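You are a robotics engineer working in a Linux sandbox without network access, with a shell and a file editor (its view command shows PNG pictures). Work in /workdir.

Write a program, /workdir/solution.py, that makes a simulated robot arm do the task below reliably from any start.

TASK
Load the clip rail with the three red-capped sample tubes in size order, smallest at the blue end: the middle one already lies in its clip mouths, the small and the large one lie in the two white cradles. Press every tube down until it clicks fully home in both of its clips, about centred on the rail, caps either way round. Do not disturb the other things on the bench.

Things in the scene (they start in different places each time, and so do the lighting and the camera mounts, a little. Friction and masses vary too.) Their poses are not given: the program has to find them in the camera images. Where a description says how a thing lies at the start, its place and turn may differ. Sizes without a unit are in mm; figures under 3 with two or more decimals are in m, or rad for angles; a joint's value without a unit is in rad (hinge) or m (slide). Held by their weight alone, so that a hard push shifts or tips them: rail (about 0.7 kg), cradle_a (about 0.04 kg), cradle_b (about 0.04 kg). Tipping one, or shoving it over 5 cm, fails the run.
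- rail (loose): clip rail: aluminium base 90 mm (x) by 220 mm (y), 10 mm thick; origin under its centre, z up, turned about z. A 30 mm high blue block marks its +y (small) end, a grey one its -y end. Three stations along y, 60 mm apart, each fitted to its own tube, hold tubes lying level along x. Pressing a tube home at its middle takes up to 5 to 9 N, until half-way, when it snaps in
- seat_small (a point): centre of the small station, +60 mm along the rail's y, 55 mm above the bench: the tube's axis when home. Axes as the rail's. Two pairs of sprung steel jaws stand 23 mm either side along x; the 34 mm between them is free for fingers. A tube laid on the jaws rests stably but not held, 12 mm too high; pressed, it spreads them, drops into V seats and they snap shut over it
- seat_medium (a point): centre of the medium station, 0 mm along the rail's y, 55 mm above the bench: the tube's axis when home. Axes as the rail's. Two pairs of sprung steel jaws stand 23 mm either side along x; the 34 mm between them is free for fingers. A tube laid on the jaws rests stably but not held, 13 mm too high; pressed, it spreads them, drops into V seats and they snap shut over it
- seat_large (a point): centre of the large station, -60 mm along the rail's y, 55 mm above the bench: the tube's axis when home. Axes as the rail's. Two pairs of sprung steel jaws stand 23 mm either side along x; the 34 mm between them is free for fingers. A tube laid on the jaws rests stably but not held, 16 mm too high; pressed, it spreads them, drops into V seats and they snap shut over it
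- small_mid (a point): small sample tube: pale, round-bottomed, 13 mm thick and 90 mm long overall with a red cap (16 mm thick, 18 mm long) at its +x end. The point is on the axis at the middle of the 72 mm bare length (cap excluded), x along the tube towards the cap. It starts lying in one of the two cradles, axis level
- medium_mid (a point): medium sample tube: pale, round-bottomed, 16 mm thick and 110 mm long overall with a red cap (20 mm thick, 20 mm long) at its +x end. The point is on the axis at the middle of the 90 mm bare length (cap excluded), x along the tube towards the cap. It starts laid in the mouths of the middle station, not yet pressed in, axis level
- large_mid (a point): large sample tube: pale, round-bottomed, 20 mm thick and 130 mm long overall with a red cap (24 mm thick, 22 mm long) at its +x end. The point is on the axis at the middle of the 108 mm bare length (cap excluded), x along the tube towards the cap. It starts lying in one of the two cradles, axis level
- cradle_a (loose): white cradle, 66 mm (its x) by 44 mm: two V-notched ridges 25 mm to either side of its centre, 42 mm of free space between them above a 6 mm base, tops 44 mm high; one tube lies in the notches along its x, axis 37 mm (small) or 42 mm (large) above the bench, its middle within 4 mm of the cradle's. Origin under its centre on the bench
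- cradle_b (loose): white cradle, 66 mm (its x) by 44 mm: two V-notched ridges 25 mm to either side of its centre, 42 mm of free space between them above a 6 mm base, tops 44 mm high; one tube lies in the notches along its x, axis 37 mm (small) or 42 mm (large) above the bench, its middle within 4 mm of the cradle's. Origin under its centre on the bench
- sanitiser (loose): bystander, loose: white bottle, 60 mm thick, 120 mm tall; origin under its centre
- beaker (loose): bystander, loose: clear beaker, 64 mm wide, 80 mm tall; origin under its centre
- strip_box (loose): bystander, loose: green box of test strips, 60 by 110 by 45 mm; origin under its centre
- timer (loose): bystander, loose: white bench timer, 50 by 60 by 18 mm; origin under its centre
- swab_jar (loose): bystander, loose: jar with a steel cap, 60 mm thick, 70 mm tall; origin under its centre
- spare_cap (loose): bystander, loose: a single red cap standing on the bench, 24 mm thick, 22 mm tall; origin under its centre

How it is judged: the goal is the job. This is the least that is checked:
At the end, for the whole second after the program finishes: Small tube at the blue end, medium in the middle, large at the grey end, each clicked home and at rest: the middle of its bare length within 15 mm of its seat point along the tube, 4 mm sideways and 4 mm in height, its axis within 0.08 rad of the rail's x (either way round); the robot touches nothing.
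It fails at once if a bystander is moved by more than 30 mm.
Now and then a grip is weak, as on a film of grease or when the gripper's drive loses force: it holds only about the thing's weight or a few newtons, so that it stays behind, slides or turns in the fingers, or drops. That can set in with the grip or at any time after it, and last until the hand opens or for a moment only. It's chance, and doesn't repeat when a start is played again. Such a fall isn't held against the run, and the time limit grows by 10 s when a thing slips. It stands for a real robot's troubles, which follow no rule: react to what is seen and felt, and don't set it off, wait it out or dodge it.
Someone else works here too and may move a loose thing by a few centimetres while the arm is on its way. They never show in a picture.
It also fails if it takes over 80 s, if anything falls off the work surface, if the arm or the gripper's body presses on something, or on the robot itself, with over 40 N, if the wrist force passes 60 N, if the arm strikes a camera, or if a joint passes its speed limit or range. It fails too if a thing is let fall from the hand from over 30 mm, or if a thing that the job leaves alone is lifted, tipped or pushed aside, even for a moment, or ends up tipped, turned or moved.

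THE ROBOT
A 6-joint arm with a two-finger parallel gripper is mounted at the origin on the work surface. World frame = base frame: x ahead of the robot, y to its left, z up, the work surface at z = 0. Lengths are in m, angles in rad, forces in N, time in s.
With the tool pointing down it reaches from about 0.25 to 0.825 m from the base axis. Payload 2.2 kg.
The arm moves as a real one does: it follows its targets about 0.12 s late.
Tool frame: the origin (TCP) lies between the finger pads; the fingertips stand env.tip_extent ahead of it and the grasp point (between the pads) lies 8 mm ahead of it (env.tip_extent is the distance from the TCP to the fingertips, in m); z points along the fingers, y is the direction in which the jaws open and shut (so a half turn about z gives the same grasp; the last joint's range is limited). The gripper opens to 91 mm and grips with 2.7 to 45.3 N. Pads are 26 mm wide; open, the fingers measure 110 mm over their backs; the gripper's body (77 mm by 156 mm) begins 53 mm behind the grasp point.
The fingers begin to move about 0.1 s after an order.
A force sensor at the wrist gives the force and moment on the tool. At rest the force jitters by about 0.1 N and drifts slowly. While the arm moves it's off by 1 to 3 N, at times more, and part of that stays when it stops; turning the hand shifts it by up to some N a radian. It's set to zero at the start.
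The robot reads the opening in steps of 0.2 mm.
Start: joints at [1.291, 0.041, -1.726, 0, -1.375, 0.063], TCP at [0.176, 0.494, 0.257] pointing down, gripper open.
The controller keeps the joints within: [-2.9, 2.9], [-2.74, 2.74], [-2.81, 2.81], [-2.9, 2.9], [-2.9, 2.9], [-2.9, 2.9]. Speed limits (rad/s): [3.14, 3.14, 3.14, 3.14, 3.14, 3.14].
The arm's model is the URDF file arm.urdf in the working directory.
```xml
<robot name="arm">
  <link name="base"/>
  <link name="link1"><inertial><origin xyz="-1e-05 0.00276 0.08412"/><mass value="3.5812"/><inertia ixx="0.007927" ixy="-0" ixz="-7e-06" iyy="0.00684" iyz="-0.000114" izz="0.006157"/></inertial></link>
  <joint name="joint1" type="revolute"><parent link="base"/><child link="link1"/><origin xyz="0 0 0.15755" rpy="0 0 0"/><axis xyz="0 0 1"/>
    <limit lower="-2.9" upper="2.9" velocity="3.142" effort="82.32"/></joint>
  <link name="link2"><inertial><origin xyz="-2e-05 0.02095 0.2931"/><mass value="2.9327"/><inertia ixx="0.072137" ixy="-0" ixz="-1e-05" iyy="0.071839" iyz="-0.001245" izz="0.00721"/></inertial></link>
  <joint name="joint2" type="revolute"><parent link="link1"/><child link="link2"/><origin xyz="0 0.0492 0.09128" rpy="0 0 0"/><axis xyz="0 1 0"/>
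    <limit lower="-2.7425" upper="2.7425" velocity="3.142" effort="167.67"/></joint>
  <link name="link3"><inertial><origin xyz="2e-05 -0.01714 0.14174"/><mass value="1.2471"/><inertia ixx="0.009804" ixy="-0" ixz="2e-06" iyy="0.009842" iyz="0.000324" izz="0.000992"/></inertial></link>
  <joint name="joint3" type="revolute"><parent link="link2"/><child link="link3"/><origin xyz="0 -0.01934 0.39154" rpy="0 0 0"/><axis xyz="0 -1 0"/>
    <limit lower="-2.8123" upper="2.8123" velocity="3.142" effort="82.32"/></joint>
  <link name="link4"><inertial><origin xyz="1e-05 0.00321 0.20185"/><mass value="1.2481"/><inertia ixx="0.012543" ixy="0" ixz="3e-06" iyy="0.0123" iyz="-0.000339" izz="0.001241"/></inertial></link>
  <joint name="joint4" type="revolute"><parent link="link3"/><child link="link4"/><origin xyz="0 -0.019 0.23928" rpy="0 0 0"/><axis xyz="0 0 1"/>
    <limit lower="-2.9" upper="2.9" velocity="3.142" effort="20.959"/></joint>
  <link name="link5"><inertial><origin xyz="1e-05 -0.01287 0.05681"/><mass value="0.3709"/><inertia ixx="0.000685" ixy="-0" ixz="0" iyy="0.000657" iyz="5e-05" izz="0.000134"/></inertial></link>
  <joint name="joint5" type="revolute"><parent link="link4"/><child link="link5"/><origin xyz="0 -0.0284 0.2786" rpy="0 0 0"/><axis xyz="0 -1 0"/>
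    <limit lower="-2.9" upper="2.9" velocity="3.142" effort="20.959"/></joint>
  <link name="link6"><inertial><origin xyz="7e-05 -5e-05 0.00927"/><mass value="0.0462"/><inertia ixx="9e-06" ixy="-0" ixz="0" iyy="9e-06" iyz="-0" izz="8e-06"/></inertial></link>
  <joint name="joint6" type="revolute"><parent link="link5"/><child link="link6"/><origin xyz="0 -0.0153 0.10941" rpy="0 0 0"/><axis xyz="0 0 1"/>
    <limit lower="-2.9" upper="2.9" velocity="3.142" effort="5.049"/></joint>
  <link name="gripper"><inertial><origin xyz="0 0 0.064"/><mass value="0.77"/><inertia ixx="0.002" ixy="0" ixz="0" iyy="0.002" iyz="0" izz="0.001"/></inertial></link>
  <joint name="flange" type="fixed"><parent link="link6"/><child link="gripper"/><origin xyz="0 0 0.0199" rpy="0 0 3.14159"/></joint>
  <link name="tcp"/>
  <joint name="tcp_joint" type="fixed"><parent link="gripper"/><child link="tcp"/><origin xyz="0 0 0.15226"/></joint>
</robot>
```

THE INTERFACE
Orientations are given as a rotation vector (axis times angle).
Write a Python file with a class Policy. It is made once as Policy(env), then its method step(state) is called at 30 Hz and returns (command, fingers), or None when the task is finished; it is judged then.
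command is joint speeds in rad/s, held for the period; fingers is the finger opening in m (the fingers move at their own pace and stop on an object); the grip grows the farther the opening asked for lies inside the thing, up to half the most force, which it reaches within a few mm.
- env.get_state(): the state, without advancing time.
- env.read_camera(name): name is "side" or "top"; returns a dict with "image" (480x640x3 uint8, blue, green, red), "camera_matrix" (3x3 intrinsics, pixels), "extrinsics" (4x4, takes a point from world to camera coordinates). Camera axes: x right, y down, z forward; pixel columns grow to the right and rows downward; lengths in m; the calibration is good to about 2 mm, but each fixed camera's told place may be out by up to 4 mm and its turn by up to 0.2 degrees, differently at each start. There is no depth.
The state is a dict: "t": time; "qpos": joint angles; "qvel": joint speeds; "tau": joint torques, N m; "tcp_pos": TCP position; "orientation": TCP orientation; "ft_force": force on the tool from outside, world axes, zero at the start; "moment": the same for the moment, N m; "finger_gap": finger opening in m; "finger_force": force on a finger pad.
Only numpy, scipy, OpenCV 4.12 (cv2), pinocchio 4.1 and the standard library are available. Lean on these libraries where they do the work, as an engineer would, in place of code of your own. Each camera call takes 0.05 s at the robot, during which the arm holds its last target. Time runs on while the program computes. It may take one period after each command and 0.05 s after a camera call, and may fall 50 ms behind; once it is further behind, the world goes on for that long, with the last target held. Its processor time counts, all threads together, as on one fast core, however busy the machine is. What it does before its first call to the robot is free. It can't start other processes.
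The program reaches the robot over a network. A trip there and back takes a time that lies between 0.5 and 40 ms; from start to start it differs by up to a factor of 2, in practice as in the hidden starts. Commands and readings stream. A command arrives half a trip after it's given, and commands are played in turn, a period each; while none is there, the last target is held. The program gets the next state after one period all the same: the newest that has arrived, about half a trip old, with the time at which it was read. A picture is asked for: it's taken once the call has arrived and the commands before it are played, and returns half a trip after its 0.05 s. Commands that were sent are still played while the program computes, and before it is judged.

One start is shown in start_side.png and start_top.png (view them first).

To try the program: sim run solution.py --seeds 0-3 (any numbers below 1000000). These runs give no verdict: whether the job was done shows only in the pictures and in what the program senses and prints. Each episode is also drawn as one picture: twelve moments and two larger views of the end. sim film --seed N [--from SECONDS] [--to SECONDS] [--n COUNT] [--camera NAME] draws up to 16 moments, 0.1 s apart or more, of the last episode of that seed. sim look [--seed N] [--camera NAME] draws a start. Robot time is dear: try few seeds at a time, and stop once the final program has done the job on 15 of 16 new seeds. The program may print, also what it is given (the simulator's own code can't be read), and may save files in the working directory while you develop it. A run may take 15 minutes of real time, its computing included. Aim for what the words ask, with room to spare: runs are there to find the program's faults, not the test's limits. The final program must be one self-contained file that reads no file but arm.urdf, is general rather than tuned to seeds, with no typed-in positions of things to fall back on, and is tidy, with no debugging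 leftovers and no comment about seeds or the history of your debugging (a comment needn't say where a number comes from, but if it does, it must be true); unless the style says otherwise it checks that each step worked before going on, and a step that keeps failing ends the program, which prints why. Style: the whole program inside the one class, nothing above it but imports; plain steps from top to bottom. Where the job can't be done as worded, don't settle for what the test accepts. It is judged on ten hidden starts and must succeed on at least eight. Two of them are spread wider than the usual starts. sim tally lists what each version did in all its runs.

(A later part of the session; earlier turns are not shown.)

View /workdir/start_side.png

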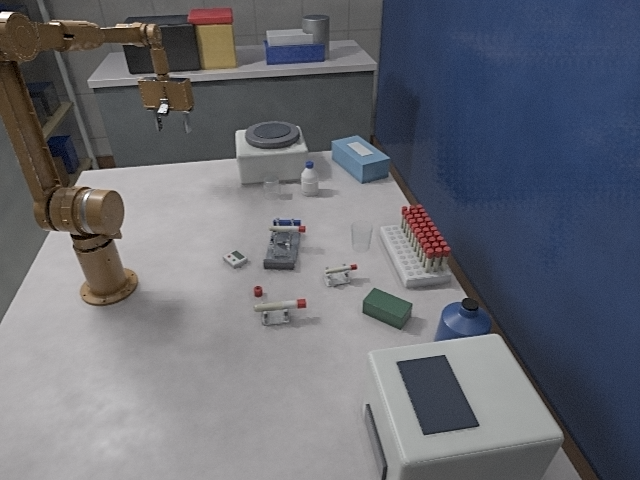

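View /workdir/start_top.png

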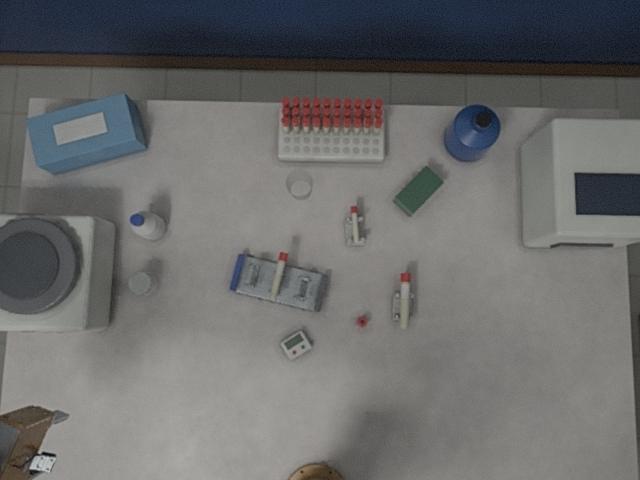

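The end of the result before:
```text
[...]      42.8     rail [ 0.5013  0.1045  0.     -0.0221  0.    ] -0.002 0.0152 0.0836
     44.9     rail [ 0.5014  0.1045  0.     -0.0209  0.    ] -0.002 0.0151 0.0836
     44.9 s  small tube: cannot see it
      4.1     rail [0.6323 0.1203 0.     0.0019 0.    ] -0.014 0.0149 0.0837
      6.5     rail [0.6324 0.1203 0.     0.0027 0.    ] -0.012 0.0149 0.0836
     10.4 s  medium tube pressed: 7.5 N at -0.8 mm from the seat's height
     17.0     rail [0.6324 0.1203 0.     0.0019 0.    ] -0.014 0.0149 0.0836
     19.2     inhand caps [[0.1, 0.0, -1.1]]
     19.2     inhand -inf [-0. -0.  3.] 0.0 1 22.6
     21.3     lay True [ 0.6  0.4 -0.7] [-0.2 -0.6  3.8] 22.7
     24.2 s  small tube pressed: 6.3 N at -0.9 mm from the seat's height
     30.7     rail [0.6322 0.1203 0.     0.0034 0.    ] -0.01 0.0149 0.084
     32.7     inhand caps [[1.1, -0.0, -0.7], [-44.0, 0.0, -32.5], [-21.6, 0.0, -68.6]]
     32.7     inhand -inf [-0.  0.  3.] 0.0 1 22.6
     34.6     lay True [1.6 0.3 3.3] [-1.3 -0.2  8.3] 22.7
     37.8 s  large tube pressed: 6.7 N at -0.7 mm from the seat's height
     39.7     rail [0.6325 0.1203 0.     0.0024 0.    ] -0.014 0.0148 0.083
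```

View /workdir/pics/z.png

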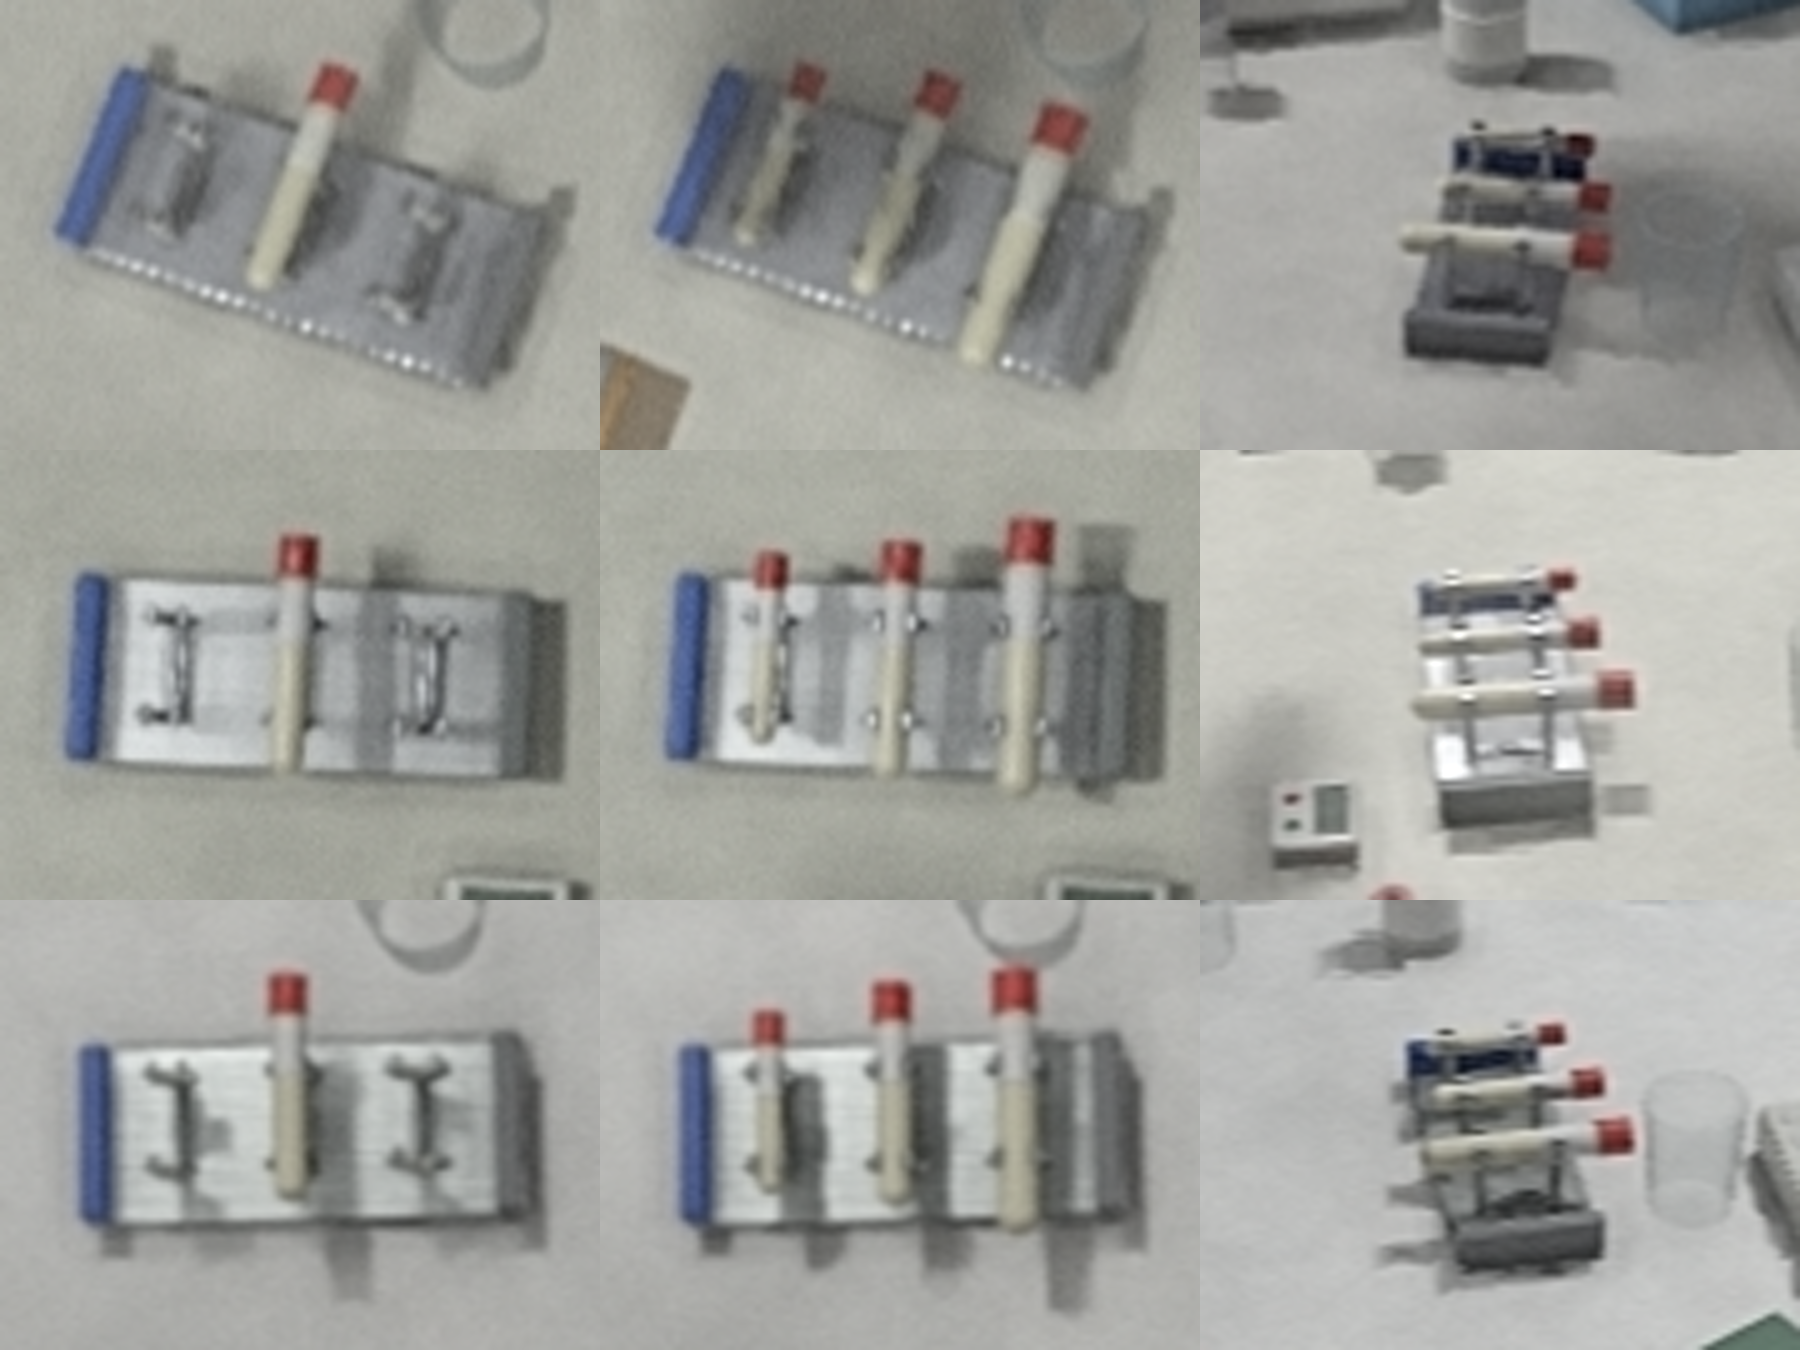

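```bash
cd /workdir; python3 - <<'E'
s=open('work.py').read()
def rep(a,b):
    global s
    assert a in s,a
    s=s.replace(a,b)
a=s.index('    def find_rail');b=s.index('    def edge_sharpness')
s=s[:a]+'''    def find_rail(self):
        """Locate the rail in the last top picture from its blue block and its long edges."""
        near = self.tube["medium"] if self.rail is None else self.rail
        count, labels, stats, _ = cv2.connectedComponentsWithStats((self.view["top"]["blue"] > 0.12).astype(np.uint8))
        for i in range(1, count):
            if not 100 < stats[i, cv2.CC_STAT_AREA] < 800:
                continue
            points = self.on_plane("top", np.argwhere(labels == i)[:, ::-1], self.BLUE_BLOCK)
            block = points.mean(axis=0)
            spread, directions = np.linalg.eigh(np.cov(points[:, :2].T))
            width, length = np.sqrt(12 * spread)
            if width > 0.04 or not 0.07 < length < 0.11 or np.linalg.norm(block[:2] - near[:2]) > 0.2:
                continue
            along = directions[:, 0] * np.sign(directions[:, 0] @ (block[:2] - near[:2]))
            end = self.fit_blue_block(np.r_[block, np.arctan2(-along[0], along[1]), 0])
            edge_yaw = max(end[3] + np.linspace(-0.03, 0.03, 31), key=lambda a: self.edge_sharpness(np.r_[end[:2], 0, a, 0]))
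            print("DBG rail", round(edge_yaw - end[3], 4), round(width, 4), round(length, 4), end=" ")
            end[3] = (end[3] + edge_yaw) / 2
            rail = np.r_[self.place(end, -self.BLUE_BLOCK), end[3:]]
            print("DBG rail", rail.round(4))
            if self.hidden("top", self.area(rail, 0.045, 0.11, 0.02), self.view["top"]["pose"]):
                return False
            for name in self.home:
                self.tube[name][:3] = self.place(rail, (self.tube[name] - self.rail)[:3] @ self.axes(self.rail))
                self.tube[name][3] += rail[3] - self.rail[3]
            self.rail = rail
            return True
        return False

    def fit_blue_block(self, block):
        """Refine the blue block's pose from its two ends and its middle line, which shadows hardly shift."""
        x, y = np.arange(-0.062, 0.062, 0.00025), np.linspace(-0.014, 0.014, 29)
        blue = self.sample("top", "blue", self.place(block, np.stack(np.meshgrid(x, y, 0), axis=-1)[:, :, 0]))
        slope = ndimage.gaussian_filter1d(blue[9:20].mean(axis=0), 6, order=1)
        middle = (x[x < -0.032][slope[x < -0.032].argmax()] + x[x > 0.032][slope[x > 0.032].argmin()]) / 2
        inner = abs(x - middle) < 0.038
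        weights = np.clip(blue[:, inner] / blue[:, inner].max(axis=0) - 0.45, 1e-6, 0.3)
        turn, offset = np.polyfit(x[inner] - middle, y @ weights / weights.sum(axis=0), 1)
        return np.r_[self.place(block, [middle, offset, 0]), block[3] + turn, 0]

'''+s[b:]
a=s.index('    def find_tube');b=s.index('    def moved')
s=s[:a]+'''    def find_tube(self, name):
        """Locate a tube in the last pictures, wherever it lies."""
        height = {n: self.tube[n][2] if n in self.tube else size["start_z"] for n, size in self.TUBES.items()}
        side_spots = self.unclaimed_spots("side", name)
        found = []
        for spot in self.unclaimed_spots("top", name):
            caps = self.caps_in_space(spot, side_spots)
            for cap in caps or [self.on_plane("top", spot, (0, 0, height[name]))]:
                rough, yaw, _ = self.body_match("top", name, cap, np.arange(-np.pi, np.pi, 0.1), 0)
                if rough < 0.25:
                    continue
                match, pose = self.fit_tube(name, spot, cap, yaw, bool(caps) and name in self.unsettled)
                at_height = [n for n in self.TUBES if abs(cap[2] - height[n]) < 0.015]
                rival = max(self.body_match("top", n, cap, *pose[3:])[0] for n in at_height + [name])
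                expected = name in self.tube and np.linalg.norm(cap - self.cap_of(name, self.tube[name])) < 0.012
                in_sight = not self.hidden("top", self.area(pose, 0.065, 0), self.view["top"]["pose"])
                if in_sight and (expected or match > max(0.5, rival - 0.03)):
                    print("DBG cand", name, round(match, 2), round(rival, 2), pose.round(4), len(caps), round(self.DBGz, 4))
                    found.append((match + 0.15 * bool(caps) + 0.3 * (name in at_height) + 0.2 * expected, pose))
        if found:
            self.tube[name] = max(found, key=lambda f: f[0])[1]
        return bool(found)

'''+s[b:]
open('work.py','w').write(s)
E
cat > off2.py <<'E'
from lib import *
import glob,sys
src=''.join(l for l in open('work.py') if 'DBG' not in l)
logs=[pickle.load(open(g,'rb')) for g in sorted(glob.glob('data/r_*'))]
class Env:
    tip_extent=.019
    def read_camera(s,c): return s.d[c]
def mk(src,S,C):
    ns={};exec(src,ns);e=Env();p=ns['Policy'](e);p.camera=C;p.q=S[0][2]['qpos']
    def see(t):
        e.d={s[0]:s[1] for s in S if s[2]['t']==t};p.pose=[s[3] for s in S if s[2]['t']==t][0];p.look(tuple(e.d),1)
    return p,see
if __name__=='__main__':
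  for floor in (-.015,-.035,-.06):
    R=[]
    for L,S,C in logs:
        p,see=mk(src.replace('-0.015, 0.1)','%f, 0.1)'%floor),S,C);see(0);p.find_everything()
        sc=lambda:[p.body_match('top',n,p.cap_of(n,p.tube[n]),p.tube[n][3],0)[0] for n in p.TUBES]
        r=sc()
        for n in p.TUBES:p.tube[n]=p.seat(n)
        see(S[-1][2]['t']);ok=[p.find_tube(n) for n in p.TUBES];R.append(r+sc()+[all(ok)]+[p.tube[n][3]-p.rail[3] for n in p.TUBES])
    print(floor);print(np.round(R,2))
  for L,S,C in logs:
    p,see=mk(src,S,C);see(0);p.find_everything();r0=p.rail.copy();o=[];m=p.from_seat('medium')[1]
    for t in sorted({s[2]['t'] for s in S if s[0]=='top' and s[2]['t']>4.3})[:7]:
        see(t)
        if p.find_rail(): o.append(np.round(((p.rail-r0)[:3]@p.axes(r0))[:2]*1000,1).tolist())
    print(round(m*1000,1),o)
E
python3 off2.py
```

```text
-0.015
[[ 0.93  0.88  0.94  0.91  0.84  0.93  1.   -0.02 -0.01 -0.01]
 [ 0.86  0.76  0.89  0.87  0.73  0.9   1.    0.01  0.02  0.01]
 [ 0.93  0.88  0.93  0.92  0.88  0.92  1.   -0.01  0.   -0.01]
 [ 0.93  0.83  0.94  0.89  0.83  0.92  1.    0.    0.01  0.  ]
 [ 0.94  0.89  0.94  0.94  0.9   0.94  1.   -0.01 -0.   -0.01]
 [ 0.82  0.76  0.86  0.76  0.54  0.85  1.    0.01  0.01  0.01]
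 [ 0.91  0.87  0.91  0.9   0.84  0.93  1.   -0.01 -0.01 -0.01]
 [ 0.91  0.84  0.93  0.88  0.75  0.92  1.   -0.   -0.    0.  ]
 [ 0.93  0.86  0.92  0.91  0.87  0.93  1.    0.01  0.01 -0.  ]
 [ 0.94  0.82  0.92  0.93  0.9   0.95  1.    0.01  0.02  0.01]]
-0.035
[[ 0.91  0.88  0.94  0.9   0.79  0.92  1.   -0.02 -0.01 -0.01]
 [ 0.82  0.71  0.86  0.82  0.67  0.88  1.    0.02  0.02  0.01]
 [ 0.93  0.88  0.93  0.92  0.84  0.92  1.   -0.01  0.01 -0.01]
 [ 0.93  0.83  0.94  0.89  0.81  0.92  1.    0.    0.01  0.  ]
 [ 0.92  0.89  0.94  0.93  0.87  0.93  1.   -0.01 -0.   -0.01]
 [ 0.77  0.72  0.82  0.73  0.5   0.85  1.    0.01  0.01  0.  ]
 [ 0.89  0.84  0.89  0.88  0.79  0.91  1.   -0.01 -0.01 -0.01]
 [ 0.89  0.84  0.92  0.85  0.7   0.91  1.   -0.   -0.    0.  ]
 [ 0.91  0.86  0.92  0.9   0.83  0.92  1.    0.01  0.01 -0.  ]
 [ 0.94  0.82  0.92  0.93  0.89  0.95  1.    0.02  0.02  0.01]]
-0.06
[[ 0.91  0.88  0.94  0.9   0.73  0.92  1.   -0.02  0.   -0.01]
 [ 0.78  0.7   0.84  0.79  0.63  0.87  1.    0.02  0.03  0.01]
 [ 0.93  0.88  0.93  0.92  0.81  0.92  1.   -0.01  0.02 -0.01]
 [ 0.93  0.83  0.94  0.89  0.81  0.92  1.    0.    0.01  0.  ]
 [ 0.92  0.89  0.94  0.93  0.85  0.93  1.   -0.01  0.   -0.01]
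 [ 0.72  0.7   0.79  0.68  0.46  0.82  1.    0.01  0.01  0.  ]
 [ 0.88  0.83  0.88  0.87  0.79  0.91  1.   -0.01 -0.01 -0.01]
 [ 0.84  0.84  0.92  0.8   0.63  0.89  1.   -0.   -0.    0.  ]
 [ 0.91  0.86  0.92  0.89  0.79  0.92  1.    0.01  0.02 -0.  ]
 [ 0.94  0.82  0.92  0.93  0.89  0.95  1.    0.02  0.02  0.01]]
1.1 [[-0.2, -0.2], [-0.7, -0.0], [-0.0, 0.1], [0.3, -0.2]]
-0.5 [[0.1, 0.0], [-0.5, -0.0], [-0.0, -0.1], [-0.3, -0.2]]
0.8 [[-0.3, -0.0], [-0.4, 0.2], [-0.0, 0.7], [0.5, 0.6]]
0.6 [[-0.0, -0.0], [-0.5, -0.1], [-0.7, -1.4], [0.5, -1.6]]
0.0 [[-0.0, -0.0], [-0.6, 0.1], [0.4, 0.3], [0.6, 0.3]]
-0.2 [[0.4, 0.0], [0.2, 0.0], [0.8, 0.0], [0.8, 0.0], [0.6, 0.1]]
0.4 [[-0.7, 0.1], [0.7, -0.0], [-0.3, -0.1], [0.1, -0.3]]
-0.0 [[0.1, 0.0], [-0.1, 0.0], [-0.5, 0.0], [-1.2, -0.1]]
0.4 [[-0.1, 0.1], [0.2, 0.1], [0.8, 0.1], [0.2, 0.1]]
-0.2 [[-0.2, 0.0], [-0.3, 0.0], [-0.1, 0.0], [-0.0, 0.0]]
```

```bash
cd /workdir; python3 - <<'E'
from lib import *
import re,glob
np.set_printoptions(precision=1)
L=load('r_7126')[0];m=L[(L[:,0]>34.0)&(L[:,0]<34.9)];print(np.c_[m[:,0],m[:,[3,8]]*1000,m[:,9:12],m[:,13]])
for blk in re.split(r'(?m)^seed ',open('out1.txt').read())[1:11]:
    o=[]
    for n in('small','large'):
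        c=[np.array(x.split()[:2],float) for x in re.findall(r'cand %s \S+ \S+ \[([^\]]*)'%n,blk)]
        o.append(round(1000*np.linalg.norm(c[1]-c[0]),1))
    print(blk[:3],*o)
T=[]
for g in sorted(glob.glob('data/r_*')):
    S=pickle.load(open(g,'rb'))[1];t=[s[1]['image'] for s in S if s[0]=='top'];T.append((128+2*(t[-1].astype(int)-t[0])).clip(0,255)[120:420,110:530])
cv2.imwrite('pics/z.png',np.vstack([np.hstack(T[:5]),np.hstack(T[5:])]).astype('u1'))
E
```

View /workdir/pics/z.png

```text
[[34.  72.4 80.8 -0.3 -0.2  2.6 22.6]
 [34.1 71.5 79.3 -0.8  0.3  3.  22.7]
 [34.1 71.1 77.8 -0.6 -0.5  2.3 22.7]
 [34.1 71.  76.4  0.3 -0.3  2.8 22.6]
 [34.2 71.  75.   0.6 -0.4  2.8 22.6]
 [34.2 71.  73.8  0.6 -0.4  3.1 22.6]
 [34.2 70.9 73.  -0.5 -0.6  6.9 22.6]
 [34.3 70.7 72.7 -0.9 -0.4  7.7 22.6]
 [34.3 70.3 72.6 -1.4 -0.4  7.5 22.6]
 [34.3 69.9 72.6 -1.4 -0.4  7.3 22.7]
 [34.4 69.4 72.6 -1.4 -0.4  7.3 22.6]
 [34.4 69.  72.6 -1.6 -0.7  7.3 22.6]
 [34.4 68.5 72.6 -1.8 -0.8  7.8 22.7]
 [34.5 68.1 72.5 -1.6 -0.4  8.1 22.7]
 [34.5 67.6 72.2 -1.5 -0.3  8.1 22.6]
 [34.5 69.3 71.9 -1.9 -0.5  8.5 22.6]
 [34.6 71.  71.6 -1.6 -0.4  8.4 22.7]
 [34.6 71.  71.3 -1.3 -0.2  8.3 22.7]
 [34.6 71.  71.  -1.3 -0.2  7.7 22.6]
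 [34.7 71.  70.9 -0.6 -0.4  6.2 22.6]
 [34.7 71.  70.9 -0.6 -0.5  6.1 22.6]
 [34.7 71.  70.9 -0.5 -0.6  6.  22.6]
 [34.8 71.  70.6  0.1 -0.1 -0.8  0. ]
 [34.8 71.  70.4  0.7 -0.4  0.6  0. ]
 [34.8 71.  70.1  0.1 -0.2 -0.7  0. ]
 [34.9 71.  70.   0.4 -0.4 -0.1  0. ]
 [34.9 71.  69.9  0.3 -0.3 -0.2  0. ]]
100 0.1 0.3
101 0.0 0.2
102 0.0 0.1
103 0.6 0.1
104 0.2 0.0
105 0.2 0.0
106 0.2 0.4
107 0.2 0.0
108 0.0 0.1
109 0.1 0.1
```

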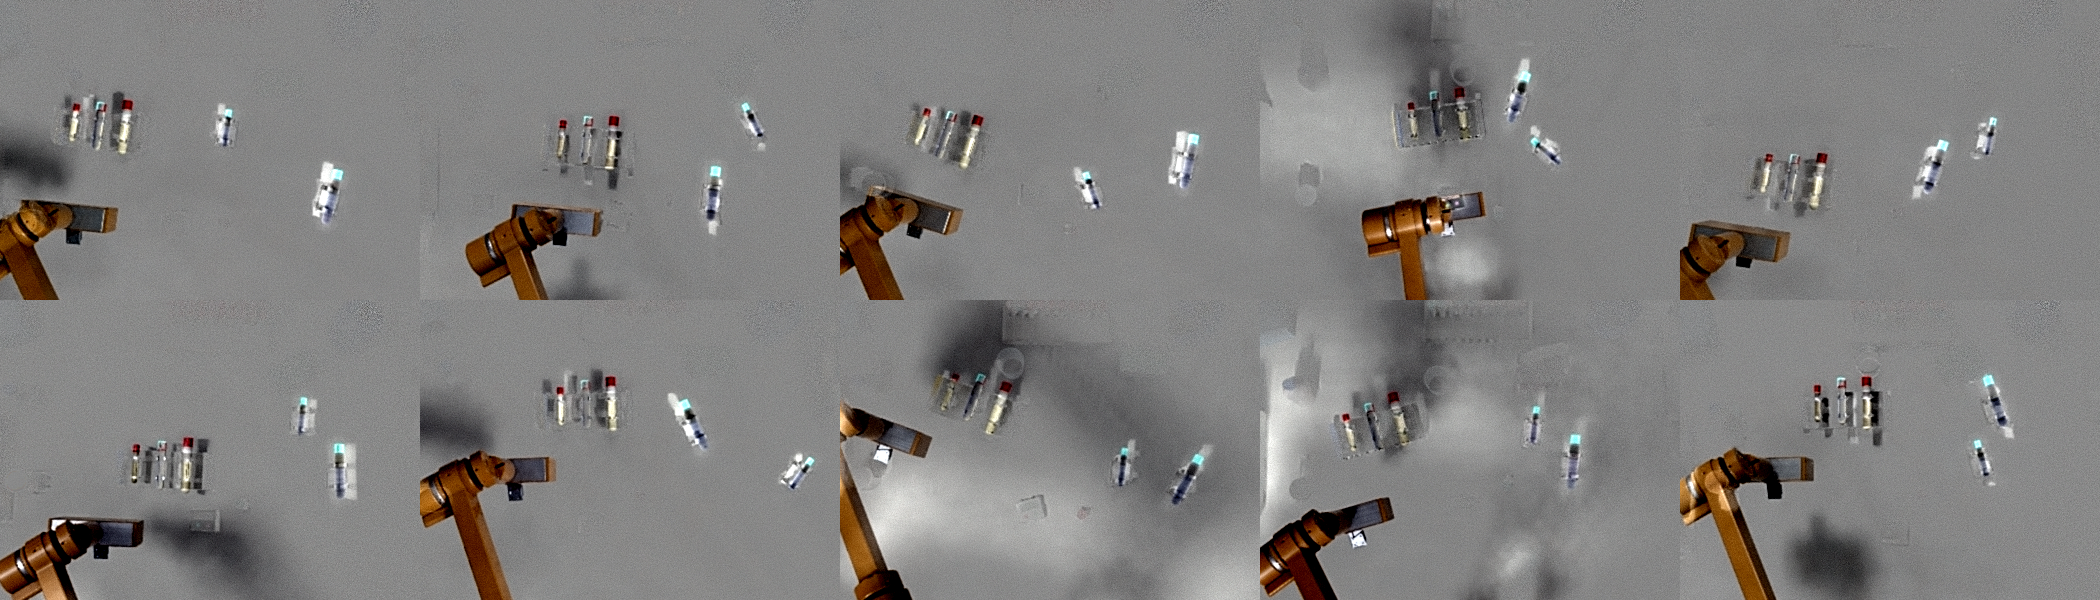

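```bash
cd /workdir; python3 - <<'E'
s=open('work.py').read()
def rep(a,b):
    global s
    assert a in s,a
    s=s.replace(a,b)
a=s.index('    def moved');b=s.index('    def tube_in_hand')
s=s[:a]+'''    def moved(self, *names):
        """Whether the side camera misses these tubes' caps at their known places, as far as the robot leaves
        them in sight. A cap missed there before, and found there again from above, is only hidden."""
        P = self.camera["side"]["P"]
        caps = [self.red_centre("side", name, self.tube[name]) for name in sorted(names)]
        print("DBG moved", names, [round(float(self.nearest_spot("side", cap)[1]), 2) for cap in caps], round(self.pose[2], 3))
        if any(self.nearest_spot("side", cap)[1] < 2.3 for cap in caps):
            return False
        if self.state["finger_force"] > 0.1 and self.opening > 0:
            held = self.project(P, self.place(self.pose, np.linspace(-self.cap_in_hand, self.cap_in_hand, 15)))
            caps = [cap for cap in caps if np.linalg.norm(held - self.project(P, cap), axis=1).min() > 10]
        caps = [cap for cap in caps if not self.hidden("side", cap[None], self.pose)]
        if not caps:
            return False
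        new = all(np.linalg.norm(caps[0] - before) > 0.003 for before in self.missed_caps)
        self.missed_caps += caps
        return new

'''+s[b:]
rep("        self.missed_cap = None   # where a cap was last looked for in vain","        self.missed_caps = []    # places where the side camera looked for a cap in vain")
rep('''            yield from self.wait(0.1)
            blocked = yield from self.move(grasp''','''            self.look(("side",))
            if self.moved(name):
                raise self.Retry("it has moved")
            yield from self.wait(0.07)
            blocked = yield from self.move(grasp''')
a=s.index('            yield from self.move(self.lifted(target, 0.018)');b=s.index('            print("DBG lay"')
s=s[:a]+'''            yield from self.move(self.lifted(target, 0.022), speed=0.22)
            self.look(("side",))
            if self.moved(*self.home):
                self.say("the rail has moved")
                yield from self.raise_hand()
                continue
            felt = yield from self.feel_for_clips(target)
'''+s[b:]
rep('''    def set_down(''','''    def feel_for_clips(self, target):
        """Lower the held tube gently. Returns whether it met something at about the target's height."""
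        yield from self.wait(0.07)
        free_force = self.state["ft_force"][2]
        if (yield from self.move(self.lifted(target, 0.003), speed=0.04, max_force=4)):
            return self.pose[2] < target[2] + 0.007
        yield from self.wait(0.07)
        stopped = yield from self.move(self.lifted(target, -0.006), speed=0.014, max_force=2)
        return stopped or self.state["ft_force"][2] - free_force > 3

    def set_down(''')
a=s.index('        if np.linalg.norm(self.pose[:2] - home[:2]) > 0.005:');b=s.index('        yield from self.fingers(0.0)')
s=s[:a]+'''        arriving = np.linalg.norm(self.pose[:2] - home[:2]) > 0.005
        if arriving:
            yield from self.look_from(self.above(home), ("side",))
            if self.moved(name):
                raise self.Retry("it has moved")
        yield from self.move(self.lifted(home, size["mouth"] + 0.005), speed=0.22)
        if arriving:
            self.look(("side",))
            if self.moved(name):
                raise self.Retry("it has moved")
'''+s[b:]
rep('''nor the caps of other tubes that are home."""''','''nor the caps of the other tubes."""''')
rep("for other in self.home - {name}]","for other in self.tube if other != name]")
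rep("for n in at_height + [name])","for n in at_height + [name])")
open('work.py','w').write(s)
E
cat > t_move.py <<'E'
    # makes the stored poses stale by 3 cm, as if the thing had been moved
    done=()
    def look(s,cams=('top','side'),frames=2):
        super().look(cams,frames)
        if cams!=('side',):return
        k=int(abs(s.shots[0][1]['extrinsics'][0,3])*1e6)
        low=s.pose[2]<.15;held=s.state['finger_force']>5;key=(len(s.home),held)
        if key in s.done or low!=bool(k%2) or key in((1,True),(2,False)):return
        s.done+=(key,);a=k+len(s.done)*2;d=np.r_[.03*np.cos(a),.03*np.sin(a),0,0,0];print('SHIFT',key,low,d[:2].round(3))
        if held or not s.home:
            s.rail=s.rail+d
            for n in s.home|{'medium'}: s.tube[n]=s.tube[n]+d
        else: s.tube['small']=s.tube['small']+d
E
rm data/r_*; python3 mk.py t_move.py; sim run dev.py --seeds 100,106 | grep -E '^seed.*: |peaks| s  |moved|SHIFT|Trace|Error'
```

```bash
cd /workdir; python3 mk.py; sed -n 1,345p solution.py; wc -l solution.py; awk 'length>120' solution.py
```

```text
seed 100: ran (50.13 s, 0.09 s of it while the program computed)
  peaks (forces smoothed over 0.04 s; joint_speed as a share of its limit): {'wrist_N': 8.58, 'joint_speed': 0.7}
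      7.6     moved ('medium',) [0.44] 0.16
    SHIFT (0, False) True [0.028 0.01 ]
      8.4     moved ('medium',) [8.7] 0.092
      8.4 s  medium tube: it has moved
     11.5     moved ('medium',) [0.53] 0.16
     12.3     moved ('medium',) [0.37] 0.092
     14.0 s  medium tube pressed: 7.9 N at -0.5 mm from the seat's height
     16.8     moved ('small',) [0.58] 0.16
    SHIFT (1, False) True [-0.021  0.022]
     17.7     moved ('small',) [10.43] 0.07
     22.9     moved ('medium',) [0.83] 0.16
     23.7     moved ('medium',) [0.82] 0.089
     28.2 s  small tube pressed: 6.8 N at -0.7 mm from the seat's height
     31.3     moved ('large',) [1.15] 0.16
     32.2     moved ('large',) [1.02] 0.07
     37.4     moved ('medium', 'small') [0.78, 0.48] 0.16
    SHIFT (2, True) True [-0.011 -0.028]
     38.2     moved ('medium', 'small') [5.71, 5.6] 0.09
     41.3     moved ('large',) [2.93] 0.16
     41.3 s  large tube: it has moved
     44.0     moved ('large',) [3.03] 0.16
     44.8     moved ('large',) [2.96] 0.097
     46.7 s  large tube pressed: 7.4 N at -0.4 mm from the seat's height
     48.5 s  medium tube lies [6.4 0.3 0. ] mm from its seat
     48.5 s  small tube lies [1.8 0.  0. ] mm from its seat
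     48.5 s  large tube lies [1.8 0.6 0. ] mm from its seat
     48.5 s  done: all three tubes are home
seed 106: ran (52.76 s, 0.1 s of it while the program computed)
  peaks (forces smoothed over 0.04 s; joint_speed as a share of its limit): {'wrist_N': 11.5, 'joint_speed': 0.69}
    SHIFT (0, False) False [-0.021  0.022]
      8.0     moved ('medium',) [8.3] 0.16
      8.0 s  medium tube: it has moved
     11.0     moved ('medium',) [0.45] 0.16
     11.9     moved ('medium',) [0.38] 0.092
     13.6 s  medium tube pressed: 10.9 N at -0.8 mm from the seat's height
    SHIFT (1, False) False [-0.011 -0.028]
     16.3     moved ('small',) [9.47] 0.16
     16.3 s  small tube: it has moved
     19.0     moved ('small',) [0.91] 0.16
     19.9     moved ('small',) [0.93] 0.07
     25.1     moved ('medium',) [0.19] 0.16
     26.0     moved ('medium',) [0.29] 0.086
     30.4 s  small tube pressed: 7.5 N at -1.0 mm from the seat's height
     33.4     moved ('large',) [0.9] 0.16
     34.3     moved ('large',) [0.94] 0.07
    SHIFT (2, True) False [0.03  0.002]
     39.3     moved ('small', 'medium') [9.95, 8.51] 0.16
     39.3 s  the rail has moved
     43.7     moved ('small', 'medium') [0.2, 0.36] 0.16
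     44.5     moved ('small', 'medium') [7.99, 1.18] 0.09
     49.2 s  large tube pressed: 11.1 N at -0.7 mm from the seat's height
     51.1 s  medium tube lies [-4.2 -0.1  0. ] mm from its seat
     51.1 s  small tube lies [-0.8  0.4  0. ] mm from its seat
     51.1 s  large tube lies [-3.1  0.2  0. ] mm from its seat
     51.1 s  done: all three tubes are home
seed 100 drawn, picture: /workdir/pics/film_52_100.png
seed 106 drawn, picture: /workdir/pics/film_52_106.png
```

```text
import cv2
import numpy as np
import pinocchio as pin
from scipy import ndimage
from scipy.optimize import least_squares
from scipy.spatial.transform import Rotation


class Policy:
    """Loads three sample tubes into the clip rail: lay each in its clip mouths, press it home.

    The steps are generators that yield one command per control period; job() is the plan.
    A pose is [x, y, z, yaw, rise]: a point, the heading of an x axis and its angle above level.
    The point is the hand's grasp point, the middle of a tube's bare length or the rail's origin.
    """

    class Abort(Exception):
        """The job cannot go on."""

    class Retry(Exception):
        """A step did not work: look again and start the tube over."""

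    DT = 1 / 30
    ATTEMPTS = 6
    JOINT_SPEED = 2.2
    CARRY_SPEED = 0.3
    GRASP_AHEAD = 0.008      # from the TCP to the grasp point
    TRAVEL_Z = 0.160         # fingertips and a held tube clear the tallest loose thing
    PAD = 0.013              # half the width of a finger pad
    SEAT_Z = 0.055
    BASE_TOP = 0.010
    BLUE_BLOCK = np.array([0.0, 0.1036, 0.021])   # its centre in the rail's frame
    # Plain broad face of the hand's body in the hand's frame: x, half width, upper z, lower z.
    HAND_FACE = (0.0207, 0.0765, 0.1592, 0.0740)
    # Boxes around the hand's body, its bracket and its fingers, in the hand's frame.
    HAND_BOXES = (((-0.030, -0.088, 0.060), (0.030, 0.088, 0.170)),
                  ((-0.068, -0.025, 0.045), (0.000, 0.025, 0.130)),
                  ((-0.022, -0.035, -0.020), (0.022, 0.035, 0.080)))
    TUBES = {
        "medium": dict(r=0.008, bare=0.090, cap_r=0.010, cap=0.020, station=0.0, mouth=0.013, start_z=0.068),
        "small": dict(r=0.0065, bare=0.072, cap_r=0.008, cap=0.018, station=0.06, mouth=0.012, start_z=0.037),
        "large": dict(r=0.010, bare=0.108, cap_r=0.012, cap=0.022, station=-0.06, mouth=0.016, start_z=0.042),
    }

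    def __init__(self, env):
        cv2.setNumThreads(1)
        self.env = env
        self.model = pin.buildModelFromUrdf("arm.urdf")
        self.data = self.model.createData()
        self.tcp = self.model.getFrameId("tcp")
        self.tip = env.tip_extent - self.GRASP_AHEAD
        self.camera = {}         # geometry of each camera
        self.view = {}           # colour maps of each camera's last pictures
        self.tube = {}           # last known pose of each tube
        self.rail = None
        self.decoys = []         # red spots of the top view that are not the tubes' caps
        self.clutter = None      # edge strength in the first top view
        self.cap_in_hand = None  # where the held tube's cap was in the hand's frame when gripped
        self.missed_caps = []    # places where the side camera looked for a cap in vain
        self.unsettled = set()   # names of the tubes that may not lie level
        self.home = set()        # names of the tubes that are home
        self.steps = self.job()

    def step(self, state):
        self.state = state
        try:
            return next(self.steps, None)
        except (self.Abort, self.Retry) as why:
            self.say(f"giving up: {why}")
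            return None

    def say(self, text):
        print(f"{self.state['t']:5.1f} s  {text}")

    # ------------------------------------------------------------------ the job

    def job(self):
        self.q = self.state["qpos"].copy()
        origin, axes = self.hand()
        self.pose = np.r_[origin, np.arctan2(axes[1, 0], axes[0, 0]), 0]
        self.opening = 0.04

        self.look()
        clear_view = dict(self.view)
        yield from self.calibrate()
        self.view = clear_view
        self.find_everything()

        for _ in range(3):
            for name in self.TUBES:
                if name not in self.home:
                    yield from self.load(name)
            yield from self.inspect()
            if len(self.home) == len(self.TUBES):
                self.say("done: all three tubes are home")
                return
        raise self.Abort("the tubes do not stay home")

    def calibrate(self):
        """Show the hand's broad face to both cameras, left and right, and correct their poses."""
        edges = {camera: [] for camera in self.camera}
        eye = self.camera["side"]["eye"]
        for y in (0.18, -0.18):
            facing = np.arctan2(eye[2] - 0.25, y - eye[1])
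            yield from self.move([eye[0] + 0.03, y, 0.18, -np.pi / 2, facing])
            yield from self.settle()
            self.look()
            for camera in edges:
                edges[camera] += self.hand_edges(camera)
        for camera in edges:
            self.fit_camera(camera, edges[camera])

    def load(self, name):
        """Get one tube home, from wherever it lies."""
        for _ in range(self.ATTEMPTS):
            try:
                yield from self.survey_tube(name)
                if not self.on_station(name):
                    yield from self.reach(name)
                    yield from self.pick(name)
                    yield from self.lay(name)
                yield from self.press(name)
                self.home.add(name)
                self.unsettled.discard(name)
                return
            except self.Retry as why:
                self.say(f"{name} tube: {why}")
                yield from self.raise_hand()
        raise self.Abort(f"the {name} tube is not home after {self.ATTEMPTS} attempts")

    def survey_tube(self, name):
        """Look at a tube with the arm out of the way; stand farther off if it is not to be seen."""
        tube = self.tube[name]
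        points = self.area(tube, 0.085, 0.03)
        if np.linalg.norm(tube[:2] - self.rail[:2]) < 0.11:
            points = np.r_[points, self.area(self.rail, 0.06, 0.125, 0.02)]
        for pose in [self.viewpoint(tube, points, ("top", "side"))] + self.parking():
            yield from self.look_from(pose)
            self.find_rail()
            if self.find_tube(name):
                return
        raise self.Retry("cannot see it")

    def survey_rail(self):
        """Look at the rail with the arm out of the way; stand farther off if it is not to be seen."""
        for pose in [self.viewpoint(self.rail, self.area(self.rail, 0.06, 0.125, 0.02), ("top",))] + self.parking():
            yield from self.look_from(pose, ("top",))
            if self.find_rail():
                return
        raise self.Abort("cannot see the rail")

    def reach(self, name):
        """Lower the open fingers around the middle of a tube."""
        size, tube = self.TUBES[name], self.tube[name]
        grasp = self.aligned(self.lifted(tube, -0.003))
        grasp[4] = np.clip(grasp[4], -0.5, 0.5)
        along, sideways, height = self.from_seat(name)
        if abs(along) < 0.03 and abs(sideways) < 0.008 and height > -0.008:
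            if height < 0.004:
                raise self.Abort(f"the {name} tube is clipped in off-centre; pulling it out could lift the rail")
            grasp[:2] -= along * self.axes(self.rail)[:2, 0]       # the fingers only fit between the clips
        on_rail = self.over_rail(tube[:3])
        grasp[2] = max(grasp[2], self.BASE_TOP * on_rail + self.tip + 0.001 + self.PAD * abs(np.sin(grasp[4])))

        for play in (0.009, 0.006, 0.004):
            if on_rail or not self.over_rail(self.area(grasp, self.PAD, size["r"] + play + 0.009)).any():
                break
        else:
            yield from self.roll_clear(name)
            raise self.Retry("it lay against the rail")
        self.opening = 2 * (size["r"] + play)
        yield from self.look_from(self.above(grasp), ("side",))
        if self.moved(name):
            raise self.Retry("it has moved")

        in_cradle = tube[2] == size["start_z"]
        clear_z = max(grasp[2] + 0.03, 0.09 if on_rail else 0.07)
        blocked = yield from self.move(self.lifted(grasp, clear_z - grasp[2]), speed=0.25, max_force=10)
        if not blocked:
            self.look(("side",))
            if self.moved(name):
                raise self.Retry("it has moved")
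            yield from self.wait(0.07)
            blocked = yield from self.move(grasp, speed=0.045 if in_cradle else 0.035, max_force=4)
        if blocked and self.pose[2] - self.tip > tube[2] - 0.002:
            if tube[2] < 0.018 and not on_rail:
                yield from self.raise_hand()
                yield from self.roll_clear(name)
            raise self.Retry("the fingers met something on the way down")

    def roll_clear(self, name):
        """Roll a fallen tube away from what it lies against, under the shut fingertips."""
        size, tube = self.TUBES[name], self.tube[name]
        across = self.axes(tube)[:, 1]

        def crowding(direction):
            beside = self.area(tube, 0.03, 0.008) + (size["r"] + 0.009) * direction
            return 10 * self.over_rail(beside).mean() + self.clutter_at(beside)

        away = min((across, -across), key=crowding)
        top = np.r_[tube[:2], tube[2] + size["r"] + self.tip]
        yaw = self.aligned(np.r_[top, tube[3] + np.pi / 2, 0])[3]
        self.opening = 0.0
        yield from self.move(self.above(np.r_[top, yaw, 0]))
        for rolled in (size["r"] - 0.001, 2 * size["r"] - 0.004):   # the tips may overhang by as much as it is to roll
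            start = np.r_[top + (self.PAD - rolled) * away, yaw, 0]
            yield from self.move(self.lifted(start, self.pose[2] - start[2]), speed=0.1)
            yield from self.move(self.lifted(start, min(self.pose[2] - start[2], 0.022)), speed=0.15, max_force=10)
            yield from self.settle()
            yield from self.move(self.lifted(start, -0.006), speed=0.025, max_force=2.5)
            if self.pose[2] > start[2] + 0.003:
                return
            yield from self.move(self.lifted(self.pose, -0.0005), speed=0.02)
            yield from self.move(self.pose + np.r_[2 * (rolled - 0.001) * away, 0, 0], speed=0.04)
            yield from self.wait(0.2)
            yield from self.move(self.lifted(self.pose, 0.005), speed=0.05)
            top += (rolled - 0.001) * away
            tube[:2] = top[:2]

    def pick(self, name):
        """Close the fingers on a tube and lift it; put it back if the grip feels weak."""
        size, grasp, wide = self.TUBES[name], self.pose, self.opening
        self.unsettled.add(name)
        self.cap_in_hand = (self.cap_of(name, self.tube[name]) - grasp[:3]) @ self.axes(grasp) * [1, 0, 1]
        for _ in range(3):
            yield from self.fingers(2 * size["r"] - 0.008)
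            if not self.holding(name):
                yield from self.fingers(wide)
                raise self.Retry("the fingers did not close on it")
            weak = yield from self.move(self.above(grasp), speed=0.2, until=lambda: self.weak_below(grasp[2] + 0.025))
            if not weak:
                return
            self.say(f"{name} tube: the grip feels weak")
            disturbed = self.hand()[0][2] > grasp[2] + 0.005
            yield from self.move(grasp, speed=0.08, max_force=5)
            yield from self.wait(0.1)
            yield from self.fingers(wide)
            if disturbed:
                break
        raise self.Retry("it was put back for a new grip")

    def lay(self, name):
        """Carry the held tube to its station and let go once it is felt to rest in the clip mouths."""
        size = self.TUBES[name]
        missed = False
        for _ in range(self.ATTEMPTS):
            yield from self.survey_rail()
            self.check_held(name)
            rest = self.aligned(self.lifted(self.seat(name), size["mouth"]))
            yield from self.look_from(self.above(rest), ("side",))
            self.check_held(name)
            middle, tilt, cap_side = self.tube_in_hand(name)
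            if abs(tilt) > 0.4 or abs(middle[0]) > 0.008:
                yield from self.set_down(name, middle, tilt, cap_side)
                raise self.Retry("it shifted in the fingers and was set down for a new grip")
            if self.moved(*self.home):
                self.say("the rail has moved")
                continue

            target = np.r_[rest[:4], -np.clip(tilt, -0.33, 0.33)]   # the hand leans so that the tube lies level
            target[2] -= (self.axes(target) @ middle)[2]
            yield from self.move(self.lifted(target, 0.022), speed=0.22)
            self.look(("side",))
            if self.moved(*self.home):
                self.say("the rail has moved")
                yield from self.raise_hand()
                continue
            felt = yield from self.feel_for_clips(target)
            self.check_held(name)
            if felt or missed or self.weak_below(target[2] + 0.007):
                yield from self.fingers(2 * size["r"] + 0.012)
                self.tube[name] = np.r_[rest[:3], rest[3] + (cap_side < 0) * np.pi, 0]
                yield from self.move(self.lifted(np.r_[rest[:4], target[4]], self.tip + size["r"] + 0.009), speed=0.12)
                return
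            self.say("the clips are not felt where they should be")
            missed = True
            yield from self.raise_hand()
        raise self.Abort(f"cannot lay the {name} tube in its clips")

    def feel_for_clips(self, target):
        """Lower the held tube gently. Returns whether it met something at about the target's height."""
        yield from self.wait(0.07)
        free_force = self.state["ft_force"][2]
        if (yield from self.move(self.lifted(target, 0.003), speed=0.04, max_force=4)):
            return self.pose[2] < target[2] + 0.007
        yield from self.wait(0.07)
        stopped = yield from self.move(self.lifted(target, -0.006), speed=0.014, max_force=2)
        return stopped or self.state["ft_force"][2] - free_force > 3

    def set_down(self, name, middle, tilt, cap_side):
        """Lay the held tube on a free patch of bench: its lower end first, then pivot it about that end."""
        size = self.TUBES[name]
        pose = np.r_[self.free_patch(), self.TRAVEL_Z, 0, -np.clip(tilt, -0.55, 0.55)]
        middle, slope = self.axes(pose) @ middle, tilt + pose[4]
        down = -1 if slope > 0 else 1                               # the way along x in which the tube slopes down
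        reach = size["bare"] / 2 + size["cap"] * (down == cap_side) + down * middle @ [np.cos(slope), 0, np.sin(slope)]
        lowest = self.tip + 0.002 + self.PAD * abs(np.sin(pose[4]))
        arc = [np.r_[pose[0] + down * reach * (1 - np.cos(a)), pose[1],
                     max(size["cap_r"] * np.cos(a) + reach * np.sin(a), lowest), pose[3:]]
               for a in np.linspace(abs(slope), 0, 2 + int(abs(slope) / 0.3))]
        yield from self.move(self.above(arc[0]), speed=self.CARRY_SPEED)
        self.check_held(name)
        yield from self.move(self.lifted(arc[0], 0.015), speed=0.2, max_force=8)
        self.opening = 2 * size["r"] - 0.0004                       # a light grip lets the tube turn
        for point in arc:
            if (yield from self.move(point, speed=0.05, max_force=18)):
                break
        yield from self.wait(0.1)
        yield from self.fingers(2 * size["r"] + 0.004)
        yield from self.fingers(2 * size["r"] + 0.014)
        self.tube[name] = np.r_[pose[:2], size["cap_r"], (cap_side < 0) * np.pi, 0]

    def press(self, name):
        """Push a tube down with the shut fingertips; it is home if it stops them at the seat's height."""
        size = self.TUBES[name]
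        home = self.aligned(self.lifted(self.seat(name), size["r"] + self.tip))
        self.opening = 0.0
        arriving = np.linalg.norm(self.pose[:2] - home[:2]) > 0.005
        if arriving:
            yield from self.look_from(self.above(home), ("side",))
            if self.moved(name):
                raise self.Retry("it has moved")
        yield from self.move(self.lifted(home, size["mouth"] + 0.005), speed=0.22)
        if arriving:
            self.look(("side",))
            if self.moved(name):
                raise self.Retry("it has moved")
        yield from self.fingers(0.0)
        free_force = self.state["ft_force"][2]
        stopped = yield from self.move(self.lifted(home, -0.0025), speed=0.022, max_force=18)
        if not stopped:
            yield from self.wait(0.25)
        too_high, force = self.hand()[0][2] - home[2], self.state["ft_force"][2] - free_force
        self.say(f"{name} tube pressed: {force:.1f} N at {1000 * too_high:+.1f} mm from the seat's height")
        yield from self.raise_hand()
        if too_high > 0.0015 or not (stopped or force > 3):
            raise self.Retry("it is not felt to be home")
        self.tube[name][2] = self.SEAT_Z

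    def inspect(self):
        """Stand clear and strike from the list any tube that is not seen lying home."""
        yield from self.look_from(self.viewpoint(self.rail, self.area(self.rail, 0.085, 0.12, 0.04), ("top", "side")))
        self.find_rail()
        for name in self.TUBES:
            seen = self.find_tube(name)
823 solution.py
                grey=g, brown=r - b, blue=b - g, yellow=cv2.GaussianBlur(yellow, (0, 0), 0.6), spots=spots, pose=self.pose)
        inside = np.minimum(size["r"] - np.hypot(v, np.maximum(u - size["bare"] + size["r"], 0)), u - 0.33 * size["bare"])
            edge_yaw = max(end[3] + np.linspace(-0.03, 0.03, 31), key=lambda a: self.edge_sharpness(np.r_[end[:2], 0, a, 0]))
        for a, b, radius in ((shoulder, elbow, 0.08), (elbow, wrist, 0.055), (wrist, wrist, 0.085), (wrist, flange, 0.03)):
```

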